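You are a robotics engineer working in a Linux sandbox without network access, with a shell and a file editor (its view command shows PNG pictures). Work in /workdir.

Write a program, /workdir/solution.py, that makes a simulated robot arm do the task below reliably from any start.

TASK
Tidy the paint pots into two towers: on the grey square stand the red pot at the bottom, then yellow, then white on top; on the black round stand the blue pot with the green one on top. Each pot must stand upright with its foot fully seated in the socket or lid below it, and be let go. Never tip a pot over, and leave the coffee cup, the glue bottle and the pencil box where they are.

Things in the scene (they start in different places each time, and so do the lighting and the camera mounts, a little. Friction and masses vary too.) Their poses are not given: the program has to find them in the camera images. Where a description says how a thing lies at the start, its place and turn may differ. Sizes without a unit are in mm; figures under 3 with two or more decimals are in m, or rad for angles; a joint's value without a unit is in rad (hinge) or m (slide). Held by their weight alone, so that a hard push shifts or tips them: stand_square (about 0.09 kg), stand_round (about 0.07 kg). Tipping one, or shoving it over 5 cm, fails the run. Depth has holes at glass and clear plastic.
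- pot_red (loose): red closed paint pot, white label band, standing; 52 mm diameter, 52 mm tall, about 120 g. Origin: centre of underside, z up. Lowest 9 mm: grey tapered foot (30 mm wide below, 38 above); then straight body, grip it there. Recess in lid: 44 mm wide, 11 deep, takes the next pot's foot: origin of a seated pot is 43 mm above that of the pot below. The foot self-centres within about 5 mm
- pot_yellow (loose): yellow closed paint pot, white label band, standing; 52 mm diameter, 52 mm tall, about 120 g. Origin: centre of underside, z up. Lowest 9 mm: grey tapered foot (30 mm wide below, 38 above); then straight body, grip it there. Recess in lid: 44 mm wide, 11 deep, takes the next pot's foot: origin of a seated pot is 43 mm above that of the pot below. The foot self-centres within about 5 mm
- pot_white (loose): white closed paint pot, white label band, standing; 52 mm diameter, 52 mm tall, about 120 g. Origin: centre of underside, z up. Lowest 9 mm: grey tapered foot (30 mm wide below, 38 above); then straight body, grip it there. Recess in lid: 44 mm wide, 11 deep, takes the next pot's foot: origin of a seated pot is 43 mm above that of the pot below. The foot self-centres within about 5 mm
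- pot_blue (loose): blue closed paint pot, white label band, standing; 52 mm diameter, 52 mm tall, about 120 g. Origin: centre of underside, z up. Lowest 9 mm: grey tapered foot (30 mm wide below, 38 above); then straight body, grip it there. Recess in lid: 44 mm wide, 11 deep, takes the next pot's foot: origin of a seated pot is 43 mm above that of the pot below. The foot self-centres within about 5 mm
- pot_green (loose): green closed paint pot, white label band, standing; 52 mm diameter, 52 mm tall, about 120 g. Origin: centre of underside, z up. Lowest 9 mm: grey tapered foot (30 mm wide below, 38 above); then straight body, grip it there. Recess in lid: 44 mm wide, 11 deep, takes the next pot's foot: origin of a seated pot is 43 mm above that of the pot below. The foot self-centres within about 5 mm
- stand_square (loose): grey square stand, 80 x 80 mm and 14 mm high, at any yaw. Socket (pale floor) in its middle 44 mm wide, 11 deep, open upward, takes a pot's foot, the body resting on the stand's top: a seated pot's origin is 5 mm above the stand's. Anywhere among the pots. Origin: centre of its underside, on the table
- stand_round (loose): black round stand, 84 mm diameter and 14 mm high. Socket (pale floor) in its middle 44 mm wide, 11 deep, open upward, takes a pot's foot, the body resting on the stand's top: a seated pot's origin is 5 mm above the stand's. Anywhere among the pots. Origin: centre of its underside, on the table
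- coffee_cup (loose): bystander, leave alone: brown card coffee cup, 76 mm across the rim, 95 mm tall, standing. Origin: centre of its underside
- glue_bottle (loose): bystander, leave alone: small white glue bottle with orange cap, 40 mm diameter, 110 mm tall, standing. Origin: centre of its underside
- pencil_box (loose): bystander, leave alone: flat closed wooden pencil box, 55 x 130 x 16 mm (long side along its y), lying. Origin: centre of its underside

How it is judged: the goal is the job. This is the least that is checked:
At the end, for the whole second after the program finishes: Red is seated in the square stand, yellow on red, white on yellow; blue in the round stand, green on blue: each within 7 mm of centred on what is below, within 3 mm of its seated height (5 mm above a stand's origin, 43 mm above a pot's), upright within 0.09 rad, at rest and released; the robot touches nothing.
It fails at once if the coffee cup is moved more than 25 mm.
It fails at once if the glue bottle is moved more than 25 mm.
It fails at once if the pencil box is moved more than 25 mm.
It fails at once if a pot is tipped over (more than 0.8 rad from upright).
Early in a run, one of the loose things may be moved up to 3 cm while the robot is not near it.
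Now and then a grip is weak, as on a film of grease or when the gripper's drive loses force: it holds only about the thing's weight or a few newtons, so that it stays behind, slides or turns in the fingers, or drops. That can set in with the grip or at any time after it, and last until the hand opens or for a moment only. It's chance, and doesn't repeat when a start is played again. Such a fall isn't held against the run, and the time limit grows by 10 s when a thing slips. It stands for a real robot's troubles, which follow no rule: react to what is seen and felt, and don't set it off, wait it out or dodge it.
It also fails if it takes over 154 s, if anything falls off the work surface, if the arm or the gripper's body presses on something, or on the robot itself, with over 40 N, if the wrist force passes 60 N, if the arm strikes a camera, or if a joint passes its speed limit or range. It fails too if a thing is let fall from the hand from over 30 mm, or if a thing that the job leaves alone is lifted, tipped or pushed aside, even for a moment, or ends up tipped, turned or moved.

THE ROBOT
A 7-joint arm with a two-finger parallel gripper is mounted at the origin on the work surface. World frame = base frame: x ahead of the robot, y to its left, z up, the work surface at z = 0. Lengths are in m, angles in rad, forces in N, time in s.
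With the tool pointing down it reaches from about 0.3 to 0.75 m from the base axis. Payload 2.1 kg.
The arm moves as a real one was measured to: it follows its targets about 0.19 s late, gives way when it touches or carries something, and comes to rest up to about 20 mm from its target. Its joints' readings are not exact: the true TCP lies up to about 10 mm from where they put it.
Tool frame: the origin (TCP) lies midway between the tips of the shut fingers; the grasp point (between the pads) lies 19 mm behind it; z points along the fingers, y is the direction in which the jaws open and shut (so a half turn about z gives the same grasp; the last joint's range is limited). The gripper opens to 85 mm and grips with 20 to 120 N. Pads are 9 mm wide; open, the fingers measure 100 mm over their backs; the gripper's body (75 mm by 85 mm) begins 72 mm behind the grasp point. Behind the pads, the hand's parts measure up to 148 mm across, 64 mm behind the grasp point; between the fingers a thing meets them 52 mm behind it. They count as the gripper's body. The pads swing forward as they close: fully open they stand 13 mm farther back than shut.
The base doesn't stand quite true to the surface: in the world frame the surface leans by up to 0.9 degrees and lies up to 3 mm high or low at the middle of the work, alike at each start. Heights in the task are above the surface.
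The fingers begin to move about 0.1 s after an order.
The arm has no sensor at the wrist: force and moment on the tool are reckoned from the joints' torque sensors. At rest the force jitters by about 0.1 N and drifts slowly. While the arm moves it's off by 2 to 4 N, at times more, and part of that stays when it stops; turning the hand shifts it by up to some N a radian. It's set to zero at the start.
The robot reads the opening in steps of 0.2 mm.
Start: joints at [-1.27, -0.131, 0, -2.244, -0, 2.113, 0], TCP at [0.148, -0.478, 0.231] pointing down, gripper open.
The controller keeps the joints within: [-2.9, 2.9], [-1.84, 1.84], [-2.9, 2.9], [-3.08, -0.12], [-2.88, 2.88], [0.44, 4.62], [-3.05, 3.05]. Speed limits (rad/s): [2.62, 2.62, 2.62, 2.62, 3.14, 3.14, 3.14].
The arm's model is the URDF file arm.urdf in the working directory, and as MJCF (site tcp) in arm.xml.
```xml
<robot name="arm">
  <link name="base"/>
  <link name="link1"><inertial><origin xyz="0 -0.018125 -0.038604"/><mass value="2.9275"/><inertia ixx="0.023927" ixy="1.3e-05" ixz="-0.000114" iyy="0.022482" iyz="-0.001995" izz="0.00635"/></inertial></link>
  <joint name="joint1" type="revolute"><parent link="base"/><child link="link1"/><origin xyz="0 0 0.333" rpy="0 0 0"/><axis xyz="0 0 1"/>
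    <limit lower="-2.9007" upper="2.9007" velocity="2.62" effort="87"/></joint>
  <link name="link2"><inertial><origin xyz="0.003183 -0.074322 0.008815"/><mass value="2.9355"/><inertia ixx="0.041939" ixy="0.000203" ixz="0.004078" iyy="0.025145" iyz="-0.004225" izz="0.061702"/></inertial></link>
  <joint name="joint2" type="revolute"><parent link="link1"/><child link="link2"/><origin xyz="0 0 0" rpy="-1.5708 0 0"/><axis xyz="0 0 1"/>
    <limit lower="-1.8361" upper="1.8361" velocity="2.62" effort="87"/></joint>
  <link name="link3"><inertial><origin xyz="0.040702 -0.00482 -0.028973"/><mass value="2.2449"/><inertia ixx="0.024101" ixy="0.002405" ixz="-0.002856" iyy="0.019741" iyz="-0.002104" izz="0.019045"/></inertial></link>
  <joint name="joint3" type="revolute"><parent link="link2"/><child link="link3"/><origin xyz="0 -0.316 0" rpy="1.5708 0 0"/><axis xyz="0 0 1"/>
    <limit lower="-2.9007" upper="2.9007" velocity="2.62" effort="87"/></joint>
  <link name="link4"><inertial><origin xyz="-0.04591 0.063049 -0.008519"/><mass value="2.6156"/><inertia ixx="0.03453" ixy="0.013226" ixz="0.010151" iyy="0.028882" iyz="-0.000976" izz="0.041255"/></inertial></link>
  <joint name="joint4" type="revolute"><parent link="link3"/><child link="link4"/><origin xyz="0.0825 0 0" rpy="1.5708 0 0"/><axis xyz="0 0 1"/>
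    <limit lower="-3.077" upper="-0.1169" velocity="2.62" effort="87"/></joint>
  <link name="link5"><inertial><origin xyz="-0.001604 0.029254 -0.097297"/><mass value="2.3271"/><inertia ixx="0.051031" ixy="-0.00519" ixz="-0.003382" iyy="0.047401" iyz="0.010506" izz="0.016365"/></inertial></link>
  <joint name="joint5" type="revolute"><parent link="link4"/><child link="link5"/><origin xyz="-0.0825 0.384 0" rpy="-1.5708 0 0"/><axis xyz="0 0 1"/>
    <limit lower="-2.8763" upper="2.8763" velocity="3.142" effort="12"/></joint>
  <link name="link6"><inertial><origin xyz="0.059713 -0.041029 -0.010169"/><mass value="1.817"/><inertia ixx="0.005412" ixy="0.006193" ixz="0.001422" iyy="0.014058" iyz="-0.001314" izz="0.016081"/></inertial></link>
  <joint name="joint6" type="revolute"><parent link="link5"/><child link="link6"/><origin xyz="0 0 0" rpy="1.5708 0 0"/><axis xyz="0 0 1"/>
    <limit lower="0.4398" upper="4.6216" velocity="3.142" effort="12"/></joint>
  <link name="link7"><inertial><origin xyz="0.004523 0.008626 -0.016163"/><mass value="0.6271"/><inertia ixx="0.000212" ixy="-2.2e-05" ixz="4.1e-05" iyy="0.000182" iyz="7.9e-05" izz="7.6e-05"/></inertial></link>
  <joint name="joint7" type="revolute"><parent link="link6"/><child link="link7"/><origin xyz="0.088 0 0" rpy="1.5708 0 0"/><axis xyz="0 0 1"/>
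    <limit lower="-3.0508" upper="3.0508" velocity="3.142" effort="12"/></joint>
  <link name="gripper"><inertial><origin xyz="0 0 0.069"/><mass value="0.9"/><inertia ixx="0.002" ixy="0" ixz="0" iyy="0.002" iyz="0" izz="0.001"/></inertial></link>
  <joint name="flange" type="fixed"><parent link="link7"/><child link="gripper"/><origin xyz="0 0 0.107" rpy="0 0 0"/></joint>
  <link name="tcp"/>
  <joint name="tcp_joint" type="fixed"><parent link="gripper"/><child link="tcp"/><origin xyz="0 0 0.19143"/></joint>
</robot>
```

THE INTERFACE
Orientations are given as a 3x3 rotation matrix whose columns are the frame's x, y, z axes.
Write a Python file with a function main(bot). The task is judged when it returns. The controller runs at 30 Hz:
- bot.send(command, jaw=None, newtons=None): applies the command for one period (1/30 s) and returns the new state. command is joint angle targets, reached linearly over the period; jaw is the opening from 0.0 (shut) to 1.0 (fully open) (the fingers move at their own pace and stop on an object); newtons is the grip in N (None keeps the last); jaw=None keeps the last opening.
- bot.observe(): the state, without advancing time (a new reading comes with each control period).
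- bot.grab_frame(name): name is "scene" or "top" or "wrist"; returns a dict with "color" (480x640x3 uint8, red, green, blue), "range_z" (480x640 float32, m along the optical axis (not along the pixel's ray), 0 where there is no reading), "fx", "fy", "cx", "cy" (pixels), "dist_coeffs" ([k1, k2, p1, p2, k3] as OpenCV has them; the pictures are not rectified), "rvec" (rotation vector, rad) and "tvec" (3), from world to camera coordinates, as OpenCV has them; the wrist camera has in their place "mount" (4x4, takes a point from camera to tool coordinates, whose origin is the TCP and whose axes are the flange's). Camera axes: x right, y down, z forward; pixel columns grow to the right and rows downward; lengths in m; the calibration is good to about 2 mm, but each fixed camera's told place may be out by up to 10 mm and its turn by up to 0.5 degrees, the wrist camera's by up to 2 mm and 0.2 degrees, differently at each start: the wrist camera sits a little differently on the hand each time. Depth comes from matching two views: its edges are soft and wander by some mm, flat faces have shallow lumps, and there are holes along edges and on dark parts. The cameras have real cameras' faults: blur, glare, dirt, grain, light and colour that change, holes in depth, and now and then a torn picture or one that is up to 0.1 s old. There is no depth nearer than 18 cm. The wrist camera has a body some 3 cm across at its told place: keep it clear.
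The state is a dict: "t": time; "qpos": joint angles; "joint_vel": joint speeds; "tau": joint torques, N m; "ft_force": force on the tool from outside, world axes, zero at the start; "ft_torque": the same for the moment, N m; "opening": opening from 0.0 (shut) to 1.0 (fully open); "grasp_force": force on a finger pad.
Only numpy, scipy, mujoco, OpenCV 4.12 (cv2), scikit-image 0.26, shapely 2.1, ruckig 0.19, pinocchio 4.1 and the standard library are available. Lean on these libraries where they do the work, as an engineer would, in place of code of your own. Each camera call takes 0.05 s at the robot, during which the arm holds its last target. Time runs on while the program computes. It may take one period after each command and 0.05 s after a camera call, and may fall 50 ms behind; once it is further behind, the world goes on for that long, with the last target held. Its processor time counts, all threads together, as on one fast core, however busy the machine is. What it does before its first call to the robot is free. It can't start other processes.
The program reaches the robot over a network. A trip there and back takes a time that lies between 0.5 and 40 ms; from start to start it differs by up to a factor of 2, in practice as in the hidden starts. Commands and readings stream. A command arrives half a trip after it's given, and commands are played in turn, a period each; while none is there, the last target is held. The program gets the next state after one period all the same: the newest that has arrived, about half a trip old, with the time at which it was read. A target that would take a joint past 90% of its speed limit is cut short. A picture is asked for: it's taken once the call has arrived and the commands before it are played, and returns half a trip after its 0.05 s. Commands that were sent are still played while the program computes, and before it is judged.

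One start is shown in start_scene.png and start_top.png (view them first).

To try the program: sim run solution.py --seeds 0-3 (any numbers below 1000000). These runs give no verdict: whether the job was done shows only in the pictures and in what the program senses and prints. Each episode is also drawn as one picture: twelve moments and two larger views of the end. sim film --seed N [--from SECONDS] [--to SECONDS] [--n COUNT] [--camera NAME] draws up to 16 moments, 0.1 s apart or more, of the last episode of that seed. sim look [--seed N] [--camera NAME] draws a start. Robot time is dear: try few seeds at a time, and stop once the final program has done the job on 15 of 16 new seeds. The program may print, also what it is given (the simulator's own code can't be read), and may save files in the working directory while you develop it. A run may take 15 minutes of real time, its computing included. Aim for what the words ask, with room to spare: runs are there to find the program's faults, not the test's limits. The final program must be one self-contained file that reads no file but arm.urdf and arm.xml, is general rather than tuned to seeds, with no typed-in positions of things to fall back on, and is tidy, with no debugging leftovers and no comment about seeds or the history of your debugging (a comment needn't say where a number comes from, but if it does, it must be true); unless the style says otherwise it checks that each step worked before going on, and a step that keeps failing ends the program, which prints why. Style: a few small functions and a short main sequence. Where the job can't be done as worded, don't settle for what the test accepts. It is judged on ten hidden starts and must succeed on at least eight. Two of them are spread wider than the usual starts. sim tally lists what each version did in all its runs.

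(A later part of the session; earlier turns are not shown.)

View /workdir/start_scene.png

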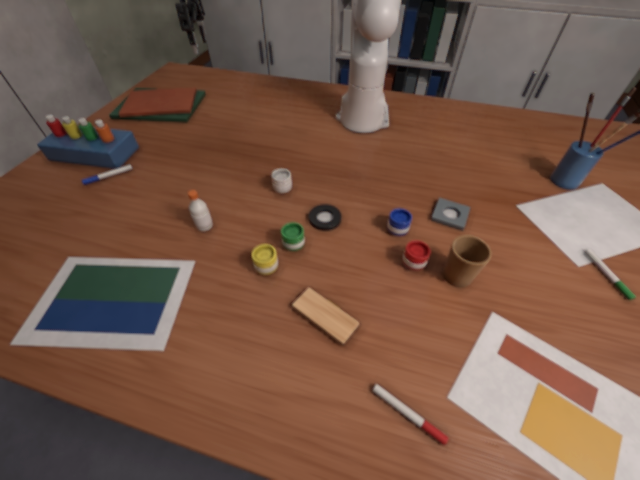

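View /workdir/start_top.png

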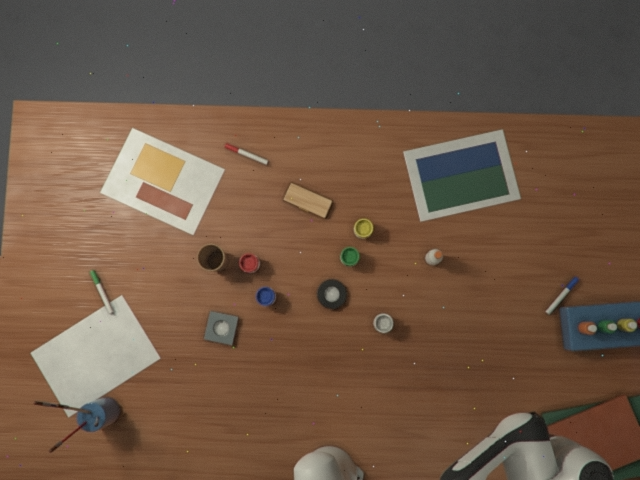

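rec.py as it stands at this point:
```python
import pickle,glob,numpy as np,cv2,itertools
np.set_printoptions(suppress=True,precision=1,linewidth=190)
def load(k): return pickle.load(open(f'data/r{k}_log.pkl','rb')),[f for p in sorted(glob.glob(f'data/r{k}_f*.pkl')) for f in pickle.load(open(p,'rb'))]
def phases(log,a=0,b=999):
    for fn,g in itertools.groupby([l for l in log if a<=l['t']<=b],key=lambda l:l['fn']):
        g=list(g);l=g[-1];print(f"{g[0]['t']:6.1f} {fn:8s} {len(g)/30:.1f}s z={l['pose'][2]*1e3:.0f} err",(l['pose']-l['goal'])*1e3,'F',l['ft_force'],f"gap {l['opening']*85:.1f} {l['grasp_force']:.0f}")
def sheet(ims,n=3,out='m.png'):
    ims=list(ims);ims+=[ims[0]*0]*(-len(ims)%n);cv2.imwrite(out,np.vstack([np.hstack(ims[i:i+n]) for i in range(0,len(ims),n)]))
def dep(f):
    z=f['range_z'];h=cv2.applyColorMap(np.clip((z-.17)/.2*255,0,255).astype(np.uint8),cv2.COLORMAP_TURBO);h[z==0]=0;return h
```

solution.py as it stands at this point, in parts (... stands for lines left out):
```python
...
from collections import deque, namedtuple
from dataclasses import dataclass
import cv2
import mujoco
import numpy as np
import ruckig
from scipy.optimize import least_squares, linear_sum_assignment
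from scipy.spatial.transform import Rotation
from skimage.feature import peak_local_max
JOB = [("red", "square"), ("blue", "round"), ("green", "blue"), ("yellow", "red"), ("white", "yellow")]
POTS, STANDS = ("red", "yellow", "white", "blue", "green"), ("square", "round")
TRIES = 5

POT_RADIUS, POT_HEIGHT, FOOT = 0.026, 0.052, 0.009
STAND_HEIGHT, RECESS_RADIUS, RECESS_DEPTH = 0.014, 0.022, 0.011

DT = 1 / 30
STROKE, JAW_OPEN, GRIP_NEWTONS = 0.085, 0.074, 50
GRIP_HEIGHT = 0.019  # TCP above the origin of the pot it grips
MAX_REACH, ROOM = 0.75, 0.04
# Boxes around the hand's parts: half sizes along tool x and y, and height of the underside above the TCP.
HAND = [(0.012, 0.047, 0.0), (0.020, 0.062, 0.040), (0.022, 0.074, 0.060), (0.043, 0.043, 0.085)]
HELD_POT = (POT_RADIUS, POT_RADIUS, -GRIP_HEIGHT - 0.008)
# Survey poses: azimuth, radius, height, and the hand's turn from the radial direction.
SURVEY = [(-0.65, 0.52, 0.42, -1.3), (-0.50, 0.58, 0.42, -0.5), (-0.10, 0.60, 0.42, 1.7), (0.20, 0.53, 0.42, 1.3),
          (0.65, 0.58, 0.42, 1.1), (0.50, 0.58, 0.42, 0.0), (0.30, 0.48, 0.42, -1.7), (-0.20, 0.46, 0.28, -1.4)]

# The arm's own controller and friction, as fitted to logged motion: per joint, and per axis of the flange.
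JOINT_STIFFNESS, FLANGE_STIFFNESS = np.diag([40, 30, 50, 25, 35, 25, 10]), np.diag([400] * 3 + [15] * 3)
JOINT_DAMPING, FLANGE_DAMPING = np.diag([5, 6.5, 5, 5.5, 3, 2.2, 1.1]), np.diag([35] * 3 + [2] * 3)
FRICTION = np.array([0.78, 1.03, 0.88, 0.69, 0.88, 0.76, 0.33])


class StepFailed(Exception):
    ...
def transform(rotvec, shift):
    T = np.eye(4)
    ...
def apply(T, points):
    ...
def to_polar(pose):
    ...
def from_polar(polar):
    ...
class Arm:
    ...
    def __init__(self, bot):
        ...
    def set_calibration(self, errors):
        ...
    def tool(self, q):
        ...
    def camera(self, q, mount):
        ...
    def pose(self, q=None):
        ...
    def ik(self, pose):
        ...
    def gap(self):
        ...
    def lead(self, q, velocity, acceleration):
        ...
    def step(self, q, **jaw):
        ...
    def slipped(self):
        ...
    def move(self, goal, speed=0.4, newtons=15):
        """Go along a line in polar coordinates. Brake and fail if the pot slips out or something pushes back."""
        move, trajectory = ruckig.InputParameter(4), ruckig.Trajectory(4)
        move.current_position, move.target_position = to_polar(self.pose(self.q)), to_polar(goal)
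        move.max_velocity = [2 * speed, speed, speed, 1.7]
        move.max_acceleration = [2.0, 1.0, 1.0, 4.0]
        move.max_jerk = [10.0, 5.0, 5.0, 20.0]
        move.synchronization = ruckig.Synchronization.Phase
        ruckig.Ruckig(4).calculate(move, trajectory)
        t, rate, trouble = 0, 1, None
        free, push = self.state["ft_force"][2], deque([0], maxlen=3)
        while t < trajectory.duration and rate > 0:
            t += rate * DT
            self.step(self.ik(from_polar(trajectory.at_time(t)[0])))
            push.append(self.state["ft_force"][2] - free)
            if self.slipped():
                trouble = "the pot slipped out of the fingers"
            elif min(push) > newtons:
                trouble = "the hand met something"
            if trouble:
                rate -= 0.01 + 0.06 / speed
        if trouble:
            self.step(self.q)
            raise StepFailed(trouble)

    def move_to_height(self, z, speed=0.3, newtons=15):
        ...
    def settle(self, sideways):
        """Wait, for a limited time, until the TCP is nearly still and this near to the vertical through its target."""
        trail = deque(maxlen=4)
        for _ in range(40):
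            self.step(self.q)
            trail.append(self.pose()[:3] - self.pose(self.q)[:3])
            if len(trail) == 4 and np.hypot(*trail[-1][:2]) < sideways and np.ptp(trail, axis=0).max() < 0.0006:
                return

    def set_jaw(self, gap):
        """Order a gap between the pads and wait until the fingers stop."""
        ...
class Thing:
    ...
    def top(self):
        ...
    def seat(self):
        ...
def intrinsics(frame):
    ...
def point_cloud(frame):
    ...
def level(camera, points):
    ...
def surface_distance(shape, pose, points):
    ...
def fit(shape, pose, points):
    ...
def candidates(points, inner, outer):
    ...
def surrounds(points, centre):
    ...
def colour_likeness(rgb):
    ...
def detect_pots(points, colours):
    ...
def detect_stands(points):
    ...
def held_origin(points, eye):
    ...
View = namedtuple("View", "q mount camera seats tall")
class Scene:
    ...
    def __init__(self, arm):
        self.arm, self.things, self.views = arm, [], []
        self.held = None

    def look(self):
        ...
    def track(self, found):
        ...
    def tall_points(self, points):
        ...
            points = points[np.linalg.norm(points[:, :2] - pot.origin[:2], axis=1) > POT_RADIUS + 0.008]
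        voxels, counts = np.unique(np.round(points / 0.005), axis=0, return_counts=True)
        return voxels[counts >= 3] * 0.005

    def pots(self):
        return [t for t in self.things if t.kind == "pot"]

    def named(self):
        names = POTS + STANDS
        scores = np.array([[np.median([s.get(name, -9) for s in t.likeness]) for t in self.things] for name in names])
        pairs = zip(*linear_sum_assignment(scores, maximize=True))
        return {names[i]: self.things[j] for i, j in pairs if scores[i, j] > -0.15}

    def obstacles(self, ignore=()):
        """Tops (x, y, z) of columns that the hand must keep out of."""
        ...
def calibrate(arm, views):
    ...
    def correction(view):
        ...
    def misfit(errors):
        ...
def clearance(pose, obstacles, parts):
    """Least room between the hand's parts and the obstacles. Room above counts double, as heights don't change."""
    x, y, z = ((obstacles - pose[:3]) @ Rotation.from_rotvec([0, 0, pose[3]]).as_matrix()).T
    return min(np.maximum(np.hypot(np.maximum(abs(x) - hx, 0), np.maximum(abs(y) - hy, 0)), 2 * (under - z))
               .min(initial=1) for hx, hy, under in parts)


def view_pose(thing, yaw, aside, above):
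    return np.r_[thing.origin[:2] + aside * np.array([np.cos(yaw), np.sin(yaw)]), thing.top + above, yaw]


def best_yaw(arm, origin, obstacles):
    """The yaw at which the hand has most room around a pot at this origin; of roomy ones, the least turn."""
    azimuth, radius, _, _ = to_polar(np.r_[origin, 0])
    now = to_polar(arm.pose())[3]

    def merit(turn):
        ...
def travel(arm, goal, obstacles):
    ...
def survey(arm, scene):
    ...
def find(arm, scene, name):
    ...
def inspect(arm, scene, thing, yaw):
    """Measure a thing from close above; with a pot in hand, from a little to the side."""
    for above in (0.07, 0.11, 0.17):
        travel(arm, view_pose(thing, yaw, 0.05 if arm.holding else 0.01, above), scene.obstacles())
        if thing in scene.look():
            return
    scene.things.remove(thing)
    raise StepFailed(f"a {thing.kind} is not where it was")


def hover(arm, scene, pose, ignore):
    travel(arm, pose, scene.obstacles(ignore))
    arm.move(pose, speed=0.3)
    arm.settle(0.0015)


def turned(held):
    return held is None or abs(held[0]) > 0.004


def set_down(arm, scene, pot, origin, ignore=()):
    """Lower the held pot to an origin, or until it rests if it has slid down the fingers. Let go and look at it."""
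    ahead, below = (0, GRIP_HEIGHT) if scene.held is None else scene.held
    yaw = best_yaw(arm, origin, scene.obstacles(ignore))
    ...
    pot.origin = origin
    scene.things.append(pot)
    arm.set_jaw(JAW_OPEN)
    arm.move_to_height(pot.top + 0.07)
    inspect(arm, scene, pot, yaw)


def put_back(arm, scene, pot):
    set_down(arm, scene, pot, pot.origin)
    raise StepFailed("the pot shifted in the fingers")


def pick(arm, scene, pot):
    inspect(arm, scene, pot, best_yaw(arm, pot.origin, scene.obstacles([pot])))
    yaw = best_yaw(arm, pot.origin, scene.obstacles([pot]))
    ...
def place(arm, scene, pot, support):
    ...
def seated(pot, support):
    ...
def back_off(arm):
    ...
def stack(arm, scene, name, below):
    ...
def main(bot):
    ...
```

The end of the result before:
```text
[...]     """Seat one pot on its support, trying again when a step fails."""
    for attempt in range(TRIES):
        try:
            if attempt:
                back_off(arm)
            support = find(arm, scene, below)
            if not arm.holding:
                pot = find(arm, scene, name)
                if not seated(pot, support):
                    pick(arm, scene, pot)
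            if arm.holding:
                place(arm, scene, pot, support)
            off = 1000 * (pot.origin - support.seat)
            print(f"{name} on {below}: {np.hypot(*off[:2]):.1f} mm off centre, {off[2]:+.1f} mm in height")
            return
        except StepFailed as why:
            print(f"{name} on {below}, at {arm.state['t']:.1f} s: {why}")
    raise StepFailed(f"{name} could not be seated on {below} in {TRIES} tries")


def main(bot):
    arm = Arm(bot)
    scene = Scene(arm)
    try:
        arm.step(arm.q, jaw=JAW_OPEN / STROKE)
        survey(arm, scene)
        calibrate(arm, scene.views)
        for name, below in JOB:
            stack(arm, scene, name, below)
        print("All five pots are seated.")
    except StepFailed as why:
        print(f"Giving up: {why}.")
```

```bash
cd /workdir; python - <<'E'
s=open('solution.py').read()
def R(a,b):
    global s
    assert s.count(a)==1,a
    s=s.replace(a,b)
R("rate -= 0.01 + 0.06 / speed","rate -= BRAKING * DT / speed")
R("DT = 1 / 30\n","DT, BRAKING = 1 / 30, 2.0\n")
R("MAX_REACH, ROOM = 0.75, 0.04\n","MAX_REACH = 0.75\nROOM = 0.04  # the clearance sought around the hand\n")
R("as fitted to logged motion: per joint, and per axis of the flange.","rounded from a fit to logged motion: per joint and per flange axis.")
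R('''        """Wait, for a limited time, until the TCP is nearly still and this near to the vertical through its target."""''','''        """Wait until the TCP is nearly still and this near to the vertical through its target, or almost so."""''')
R('''np.ptp(trail, axis=0).max() < 0.0006:
                return
''','''np.ptp(trail, axis=0).max() < 0.0006:
                return
        if np.hypot(*trail[-1][:2]) > sideways + 0.003:
            raise StepFailed("the hand did not reach its place")
''')
R('''        self.held = None
''','''        self.held = None  # held_origin() in the latest picture
''')
R('''    def named(self):
''','''    def named(self):
        """The things by name, in the pairing that suits them best all together."""
''')
R('''def turned(held):
''','''def turned(held):
    """Whether the held pot's lower wall has swung off the tool's axis or out of sight."""
''')
R('''def put_back(arm, scene, pot):
''','''def put_back(arm, scene, pot):
    """Stand a badly held pot where it came from, so that the next try grips it afresh."""
''')
R('''def view_pose(thing, yaw, aside, above):
    return np.r_[thing.origin[:2] + aside * np.array([np.cos(yaw), np.sin(yaw)]), thing.top + above, yaw]


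''','')
R('''    for above in (0.07, 0.11, 0.17):
        travel(arm, view_pose(thing, yaw, 0.05 if arm.holding else 0.01, above), scene.obstacles())
''','''    aside = (0.05 if arm.holding else 0.01) * np.array([np.cos(yaw), np.sin(yaw)])
    for above in (0.07, 0.11, 0.17):
        travel(arm, np.r_[thing.origin[:2] + aside, thing.top + above, yaw], scene.obstacles())
''')
open('solution.py','w').write(s)
E
awk 'length>120' solution.py; sim run solution.py --seeds 100-103
```

```text
seed 100: ran (69.29 s, 1.73 s of it while the program computed)
  peaks (forces smoothed over 0.04 s; joint_speed as a share of its limit): {'wrist_N': 9.47, 'joint_speed': 0.63}
  printed:
    red on square: 0.9 mm off centre, +0.0 mm in height
    blue on round: 0.7 mm off centre, +0.1 mm in height
    green on blue: 1.0 mm off centre, +0.1 mm in height
    yellow on red: 0.8 mm off centre, +0.0 mm in height
    white on yellow: 1.1 mm off centre, -0.0 mm in height
    All five pots are seated.
seed 101: ran (72.25 s, 1.67 s of it while the program computed)
  peaks (forces smoothed over 0.04 s; joint_speed as a share of its limit): {'wrist_N': 7.8, 'joint_speed': 0.63}
  printed:
    red on square: 1.0 mm off centre, +0.2 mm in height
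    blue on round: 0.8 mm off centre, +0.2 mm in height
    green on blue: 1.3 mm off centre, +0.1 mm in height
    yellow on red: 0.9 mm off centre, +0.1 mm in height
    white on yellow: 1.1 mm off centre, +0.0 mm in height
    All five pots are seated.
seed 102: ran (69.85 s, 1.77 s of it while the program computed)
  peaks (forces smoothed over 0.04 s; joint_speed as a share of its limit): {'wrist_N': 8.2, 'joint_speed': 0.58}
  printed:
    red on square: 0.1 mm off centre, +0.1 mm in height
    blue on round: 0.5 mm off centre, +0.0 mm in height
    green on blue: 0.8 mm off centre, +0.1 mm in height
    yellow on red: 1.3 mm off centre, +0.1 mm in height
    white on yellow: 1.5 mm off centre, +0.1 mm in height
    All five pots are seated.
seed 103: ran (72.97 s, 1.32 s of it while the program computed)
  peaks (forces smoothed over 0.04 s; joint_speed as a share of its limit): {'wrist_N': 7.78, 'joint_speed': 0.55}
  printed:
    red on square: 0.3 mm off centre, +0.0 mm in height
    blue on round: 0.3 mm off centre, +0.2 mm in height
    green on blue: 0.8 mm off centre, +0.1 mm in height
    yellow on red: 0.4 mm off centre, +0.2 mm in height
    white on yellow: 0.8 mm off centre, +0.2 mm in height
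    All five pots are seated.
seed 100 drawn, picture: /workdir/pics/film_25_100.png
seed 101 drawn, picture: /workdir/pics/film_25_101.png
seed 102 drawn, picture: /workdir/pics/film_25_102.png
seed 103 drawn, picture: /workdir/pics/film_25_103.png
4 run
```

```bash
cd /workdir; sim run solution.py --seeds 104-109 | grep -v drawn
```

```text
seed 104: ran (69.3 s, 1.59 s of it while the program computed)
  peaks (forces smoothed over 0.04 s; joint_speed as a share of its limit): {'wrist_N': 8.41, 'joint_speed': 0.62}
  printed:
    red on square: 0.7 mm off centre, -0.0 mm in height
    blue on round: 0.8 mm off centre, +0.1 mm in height
    green on blue: 0.7 mm off centre, +0.1 mm in height
    yellow on red: 0.8 mm off centre, +0.1 mm in height
    white on yellow: 1.1 mm off centre, +0.1 mm in height
    All five pots are seated.
seed 105: ran (72.1 s, 1.71 s of it while the program computed)
  peaks (forces smoothed over 0.04 s; joint_speed as a share of its limit): {'wrist_N': 9.47, 'joint_speed': 0.57}
  printed:
    red on square: 0.8 mm off centre, -0.2 mm in height
    blue on round: 0.6 mm off centre, -0.3 mm in height
    green on blue: 0.9 mm off centre, -0.2 mm in height
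    yellow on red: 0.4 mm off centre, -0.4 mm in height
    white on yellow: 0.2 mm off centre, -0.2 mm in height
    All five pots are seated.
seed 106: ran (77.5 s, 1.88 s of it while the program computed)
  peaks (forces smoothed over 0.04 s; joint_speed as a share of its limit): {'wrist_N': 8.55, 'joint_speed': 0.55}
  printed:
    red on square: 0.7 mm off centre, -0.1 mm in height
    blue on round, at 28.3 s: the pot slipped out of the fingers
    blue on round: 0.5 mm off centre, -0.2 mm in height
    green on blue: 1.1 mm off centre, -0.1 mm in height
    yellow on red: 0.3 mm off centre, -0.1 mm in height
    white on yellow: 0.4 mm off centre, -0.1 mm in height
    All five pots are seated.
seed 107: ran (72.0 s, 2.16 s of it while the program computed)
  peaks (forces smoothed over 0.04 s; joint_speed as a share of its limit): {'wrist_N': 8.73, 'joint_speed': 0.6}
  printed:
    red on square: 0.9 mm off centre, -0.2 mm in height
    blue on round: 0.1 mm off centre, -0.1 mm in height
    green on blue: 0.6 mm off centre, +0.1 mm in height
    yellow on red: 0.9 mm off centre, -0.2 mm in height
    white on yellow: 0.8 mm off centre, -0.2 mm in height
    All five pots are seated.
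seed 108: ran (70.77 s, 1.82 s of it while the program computed)
  peaks (forces smoothed over 0.04 s; joint_speed as a share of its limit): {'wrist_N': 9.38, 'joint_speed': 0.55}
  printed:
    red on square: 0.8 mm off centre, +0.0 mm in height
    blue on round: 0.6 mm off centre, +0.1 mm in height
    green on blue: 1.6 mm off centre, +0.0 mm in height
    yellow on red: 1.5 mm off centre, +0.1 mm in height
    white on yellow: 1.1 mm off centre, +0.1 mm in height
    All five pots are seated.
seed 109: ran (72.28 s, 1.62 s of it while the program computed)
  peaks (forces smoothed over 0.04 s; joint_speed as a share of its limit): {'wrist_N': 7.3, 'joint_speed': 0.62}
  printed:
    red on square: 0.7 mm off centre, -0.0 mm in height
    blue on round: 0.9 mm off centre, -0.1 mm in height
    green on blue: 1.4 mm off centre, -0.2 mm in height
    yellow on red: 0.9 mm off centre, -0.3 mm in height
    white on yellow: 0.3 mm off centre, -0.1 mm in height
    All five pots are seated.
6 run
```

```bash
cd /workdir; sim run solution.py --seeds 110-115 | grep -v drawn; ls pics | grep _1[01][0-9]
```

```text
seed 110: ran (68.73 s, 1.74 s of it while the program computed)
  peaks (forces smoothed over 0.04 s; joint_speed as a share of its limit): {'wrist_N': 9.19, 'joint_speed': 0.55}
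  printed:
    red on square: 1.6 mm off centre, +0.0 mm in height
    blue on round: 1.4 mm off centre, -0.0 mm in height
    green on blue: 1.3 mm off centre, +0.0 mm in height
    yellow on red: 1.5 mm off centre, -0.3 mm in height
    white on yellow: 1.0 mm off centre, -0.0 mm in height
    All five pots are seated.
seed 111: ran (72.7 s, 1.72 s of it while the program computed)
  peaks (forces smoothed over 0.04 s; joint_speed as a share of its limit): {'wrist_N': 8.76, 'joint_speed': 0.55}
  printed:
    red on square: 1.0 mm off centre, +0.2 mm in height
    blue on round: 0.2 mm off centre, +0.3 mm in height
    green on blue: 0.8 mm off centre, +0.2 mm in height
    yellow on red: 1.2 mm off centre, +0.2 mm in height
    white on yellow: 1.5 mm off centre, +0.1 mm in height
    All five pots are seated.
seed 112: ran (71.58 s, 2.28 s of it while the program computed)
  peaks (forces smoothed over 0.04 s; joint_speed as a share of its limit): {'wrist_N': 9.57, 'joint_speed': 0.63}
  printed:
    red on square: 0.7 mm off centre, -0.0 mm in height
    blue on round: 0.4 mm off centre, +0.2 mm in height
    green on blue: 1.3 mm off centre, +0.2 mm in height
    yellow on red: 0.8 mm off centre, +0.2 mm in height
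    white on yellow: 0.9 mm off centre, +0.1 mm in height
    All five pots are seated.
seed 113: ran (70.4 s, 1.48 s of it while the program computed)
  peaks (forces smoothed over 0.04 s; joint_speed as a share of its limit): {'wrist_N': 7.78, 'joint_speed': 0.58}
  printed:
    red on square: 0.3 mm off centre, -0.3 mm in height
    blue on round: 0.3 mm off centre, -0.3 mm in height
    green on blue: 0.9 mm off centre, -0.3 mm in height
    yellow on red: 0.6 mm off centre, -0.3 mm in height
    white on yellow: 0.3 mm off centre, -0.3 mm in height
    All five pots are seated.
seed 114: ran (68.75 s, 1.61 s of it while the program computed)
  peaks (forces smoothed over 0.04 s; joint_speed as a share of its limit): {'wrist_N': 11.16, 'joint_speed': 0.57}
  printed:
    red on square: 1.4 mm off centre, +0.2 mm in height
    blue on round: 0.7 mm off centre, +0.3 mm in height
    green on blue: 1.8 mm off centre, +0.2 mm in height
    yellow on red: 1.0 mm off centre, +0.4 mm in height
    white on yellow: 1.2 mm off centre, +0.1 mm in height
    All five pots are seated.
seed 115: ran (71.43 s, 1.72 s of it while the program computed)
  peaks (forces smoothed over 0.04 s; joint_speed as a share of its limit): {'wrist_N': 9.28, 'joint_speed': 0.55}
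  printed:
    red on square: 0.2 mm off centre, +0.3 mm in height
    blue on round: 0.5 mm off centre, +0.3 mm in height
    green on blue: 1.5 mm off centre, +0.2 mm in height
    yellow on red: 1.0 mm off centre, +0.3 mm in height
    white on yellow: 0.6 mm off centre, +0.2 mm in height
    All five pots are seated.
6 run
film_25_100.png
film_25_101.png
film_25_102.png
film_25_103.png
film_31_104.png
film_31_105.png
film_31_106.png
film_31_107.png
film_31_108.png
film_31_109.png
film_37_110.png
film_37_111.png
film_37_112.png
film_37_113.png
film_37_114.png
film_37_115.png
```

```bash
cd /workdir; python - <<'E'
import cv2,glob,numpy as np
from rec import sheet
fs=sorted(glob.glob('pics/film_*_1[01][0-9].png'),key=lambda p:p[-7:]);ims=[]
for p in fs:
    im=cv2.imread(p);a=im[55:175,55:265];b=im[505:625,955:1165]
    t=cv2.resize(np.hstack([a,b]),None,fx=2.2,fy=2.2,interpolation=cv2.INTER_CUBIC);cv2.putText(t,p[-7:-4],(5,20),0,.7,(0,255,255),2);ims.append(t)
sheet(ims[:8],2,'m.png');sheet(ims[8:],2,'m2.png')
E
sim tally | tail -30
```

View /workdir/m.png

View /workdir/m2.png

```text
version 1, probe0.py: 2 runs, on seeds 0-1; peak wrist force 0 N, highest fall 0 mm, largest shift of a thing to be left alone 0 mm
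version 2, probe1.py: 1 runs, on seeds 0; peak wrist force 1 N, highest fall 0 mm, largest shift of a thing to be left alone 0 mm
version 3, dev.py: 1 runs, on seeds 0; peak wrist force 8 N, highest fall 0 mm, largest shift of a thing to be left alone 0 mm
version 4, dev.py: 7 runs, on seeds 1-5; peak wrist force 11 N, highest fall 2 mm, largest shift of a thing to be left alone 0 mm
version 5, dev.py: 6 runs, on seeds 0,6-10; peak wrist force 11 N, highest fall 0 mm, largest shift of a thing to be left alone 0 mm
version 6, inj.py: 2 runs, on seeds 11-12; peak wrist force 11 N, highest fall 74 mm, largest shift of a thing to be left alone 0 mm
version 7, inj.py: 2 runs, on seeds 12-13; peak wrist force 11 N, highest fall 0 mm, largest shift of a thing to be left alone 0 mm
version 8, solution.py as it stands: 16 runs, on seeds 100-115; peak wrist force 11 N, highest fall 0 mm, largest shift of a thing to be left alone 0 mm
```

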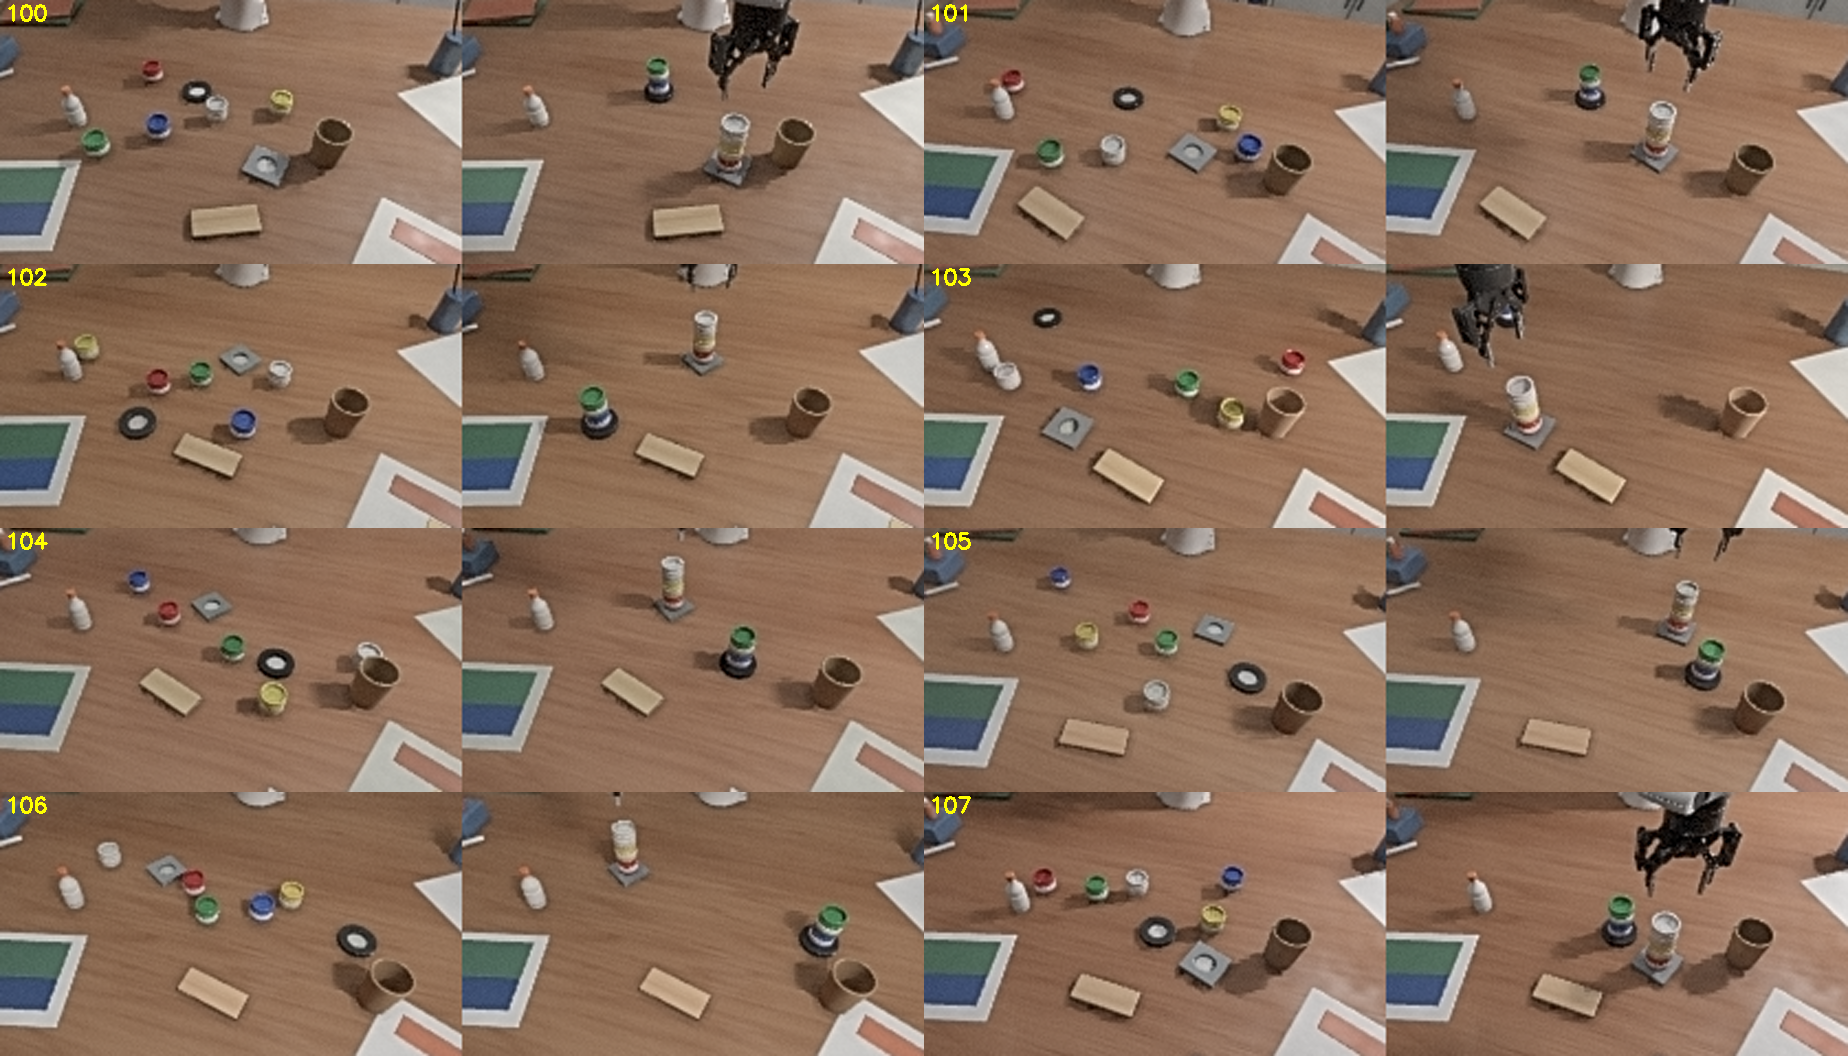

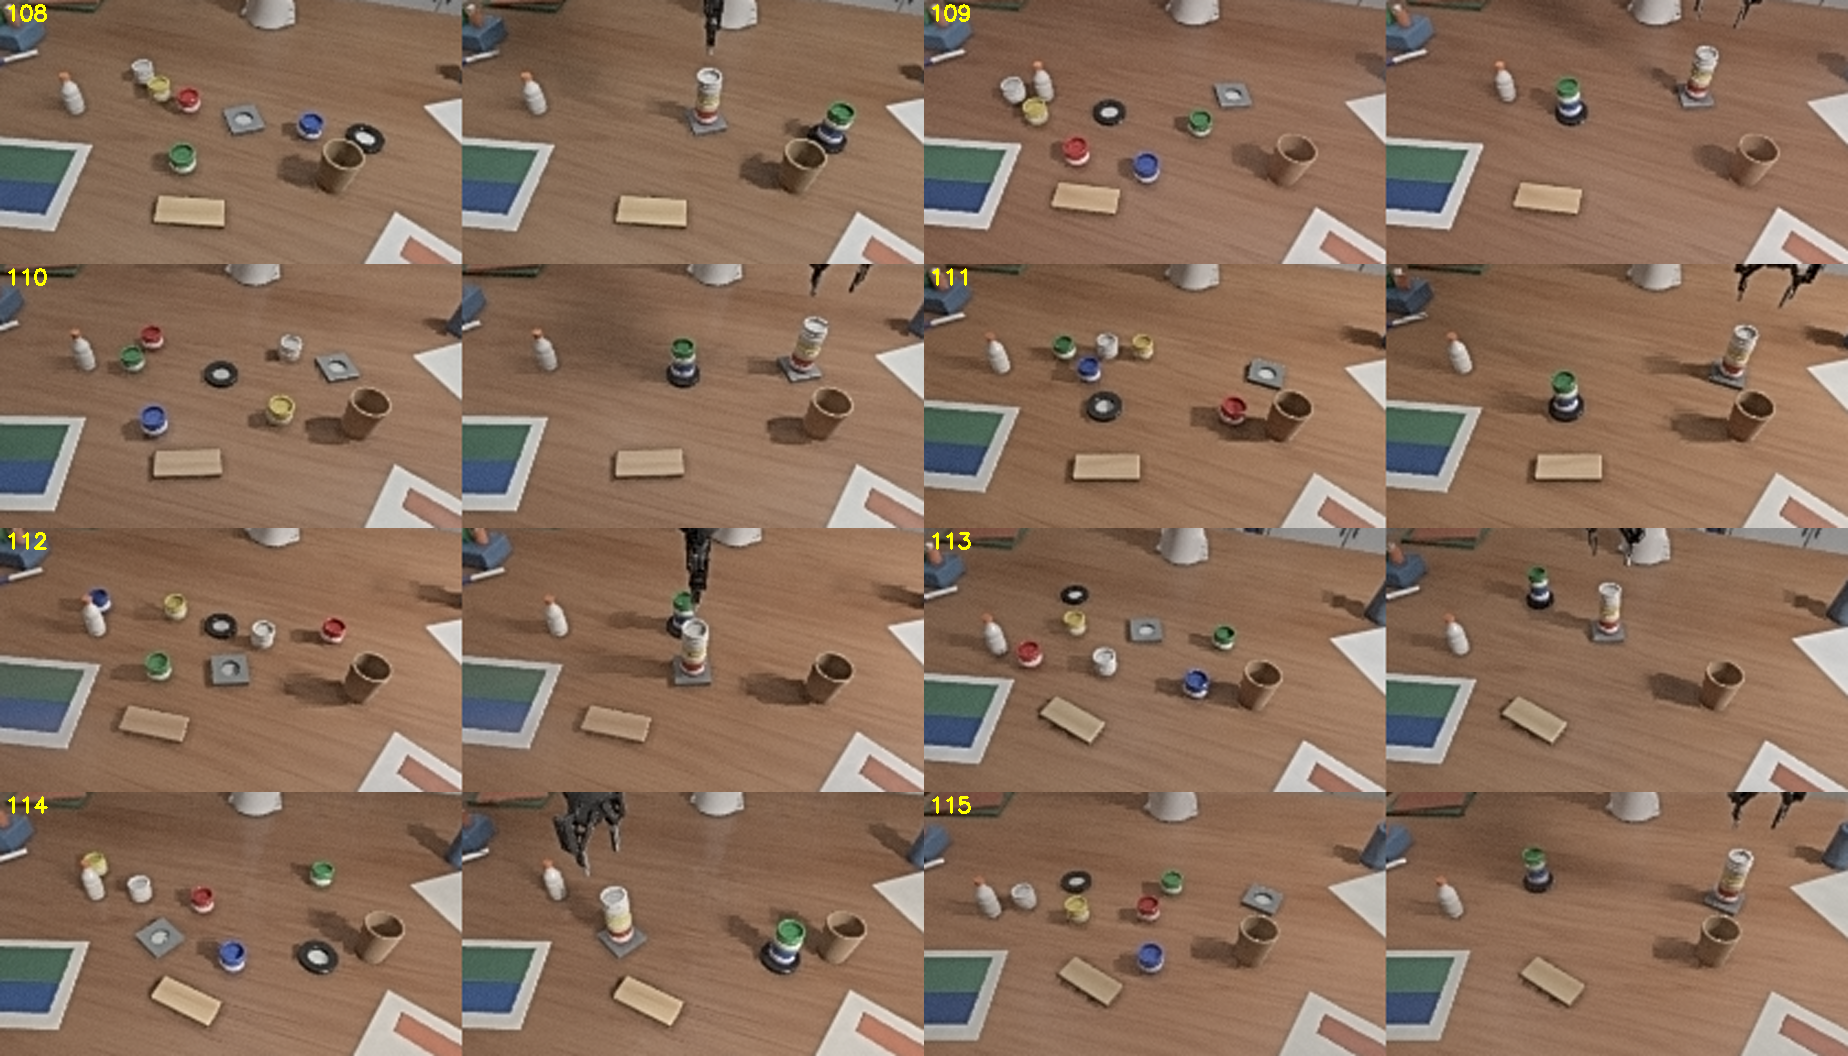

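View /workdir/pics/film_25_103.png

```bash
cd /workdir; rm -rf data __pycache__ a1.py a2.py armsim.py cov.py dev.py fit2.py inj.py moved.py opt.py pl.py probe0.py probe1.py rec.py reg.py t0.py t1.py tune.py v0.py m.png m2.png; ls; wc -l solution.py
```

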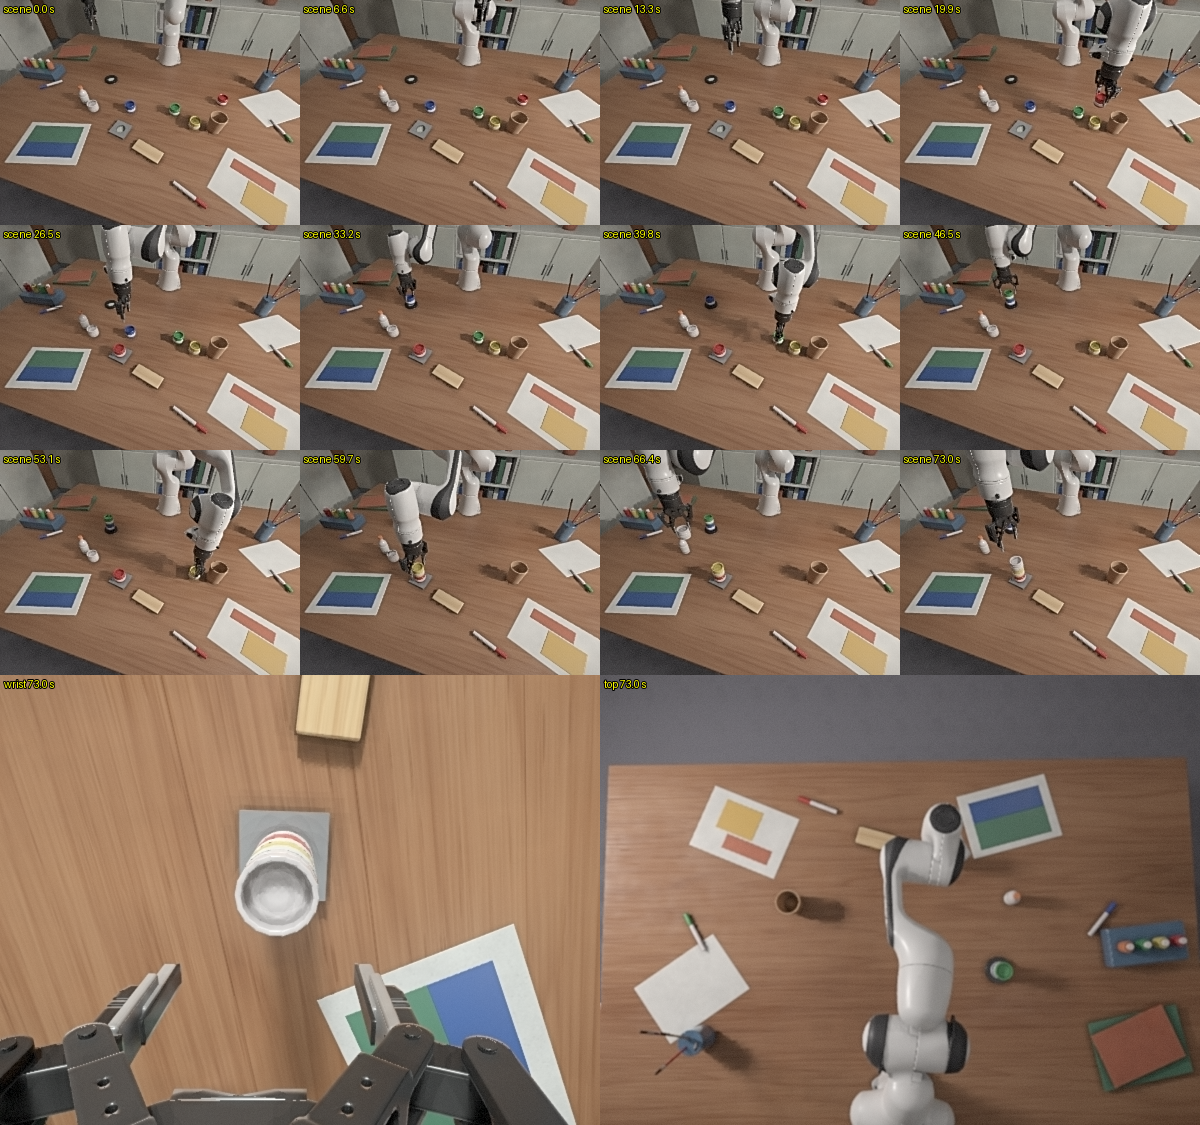

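```text
arm.urdf
arm.xml
pics
solution.py
start_scene.png
start_top.png
588 solution.py
```

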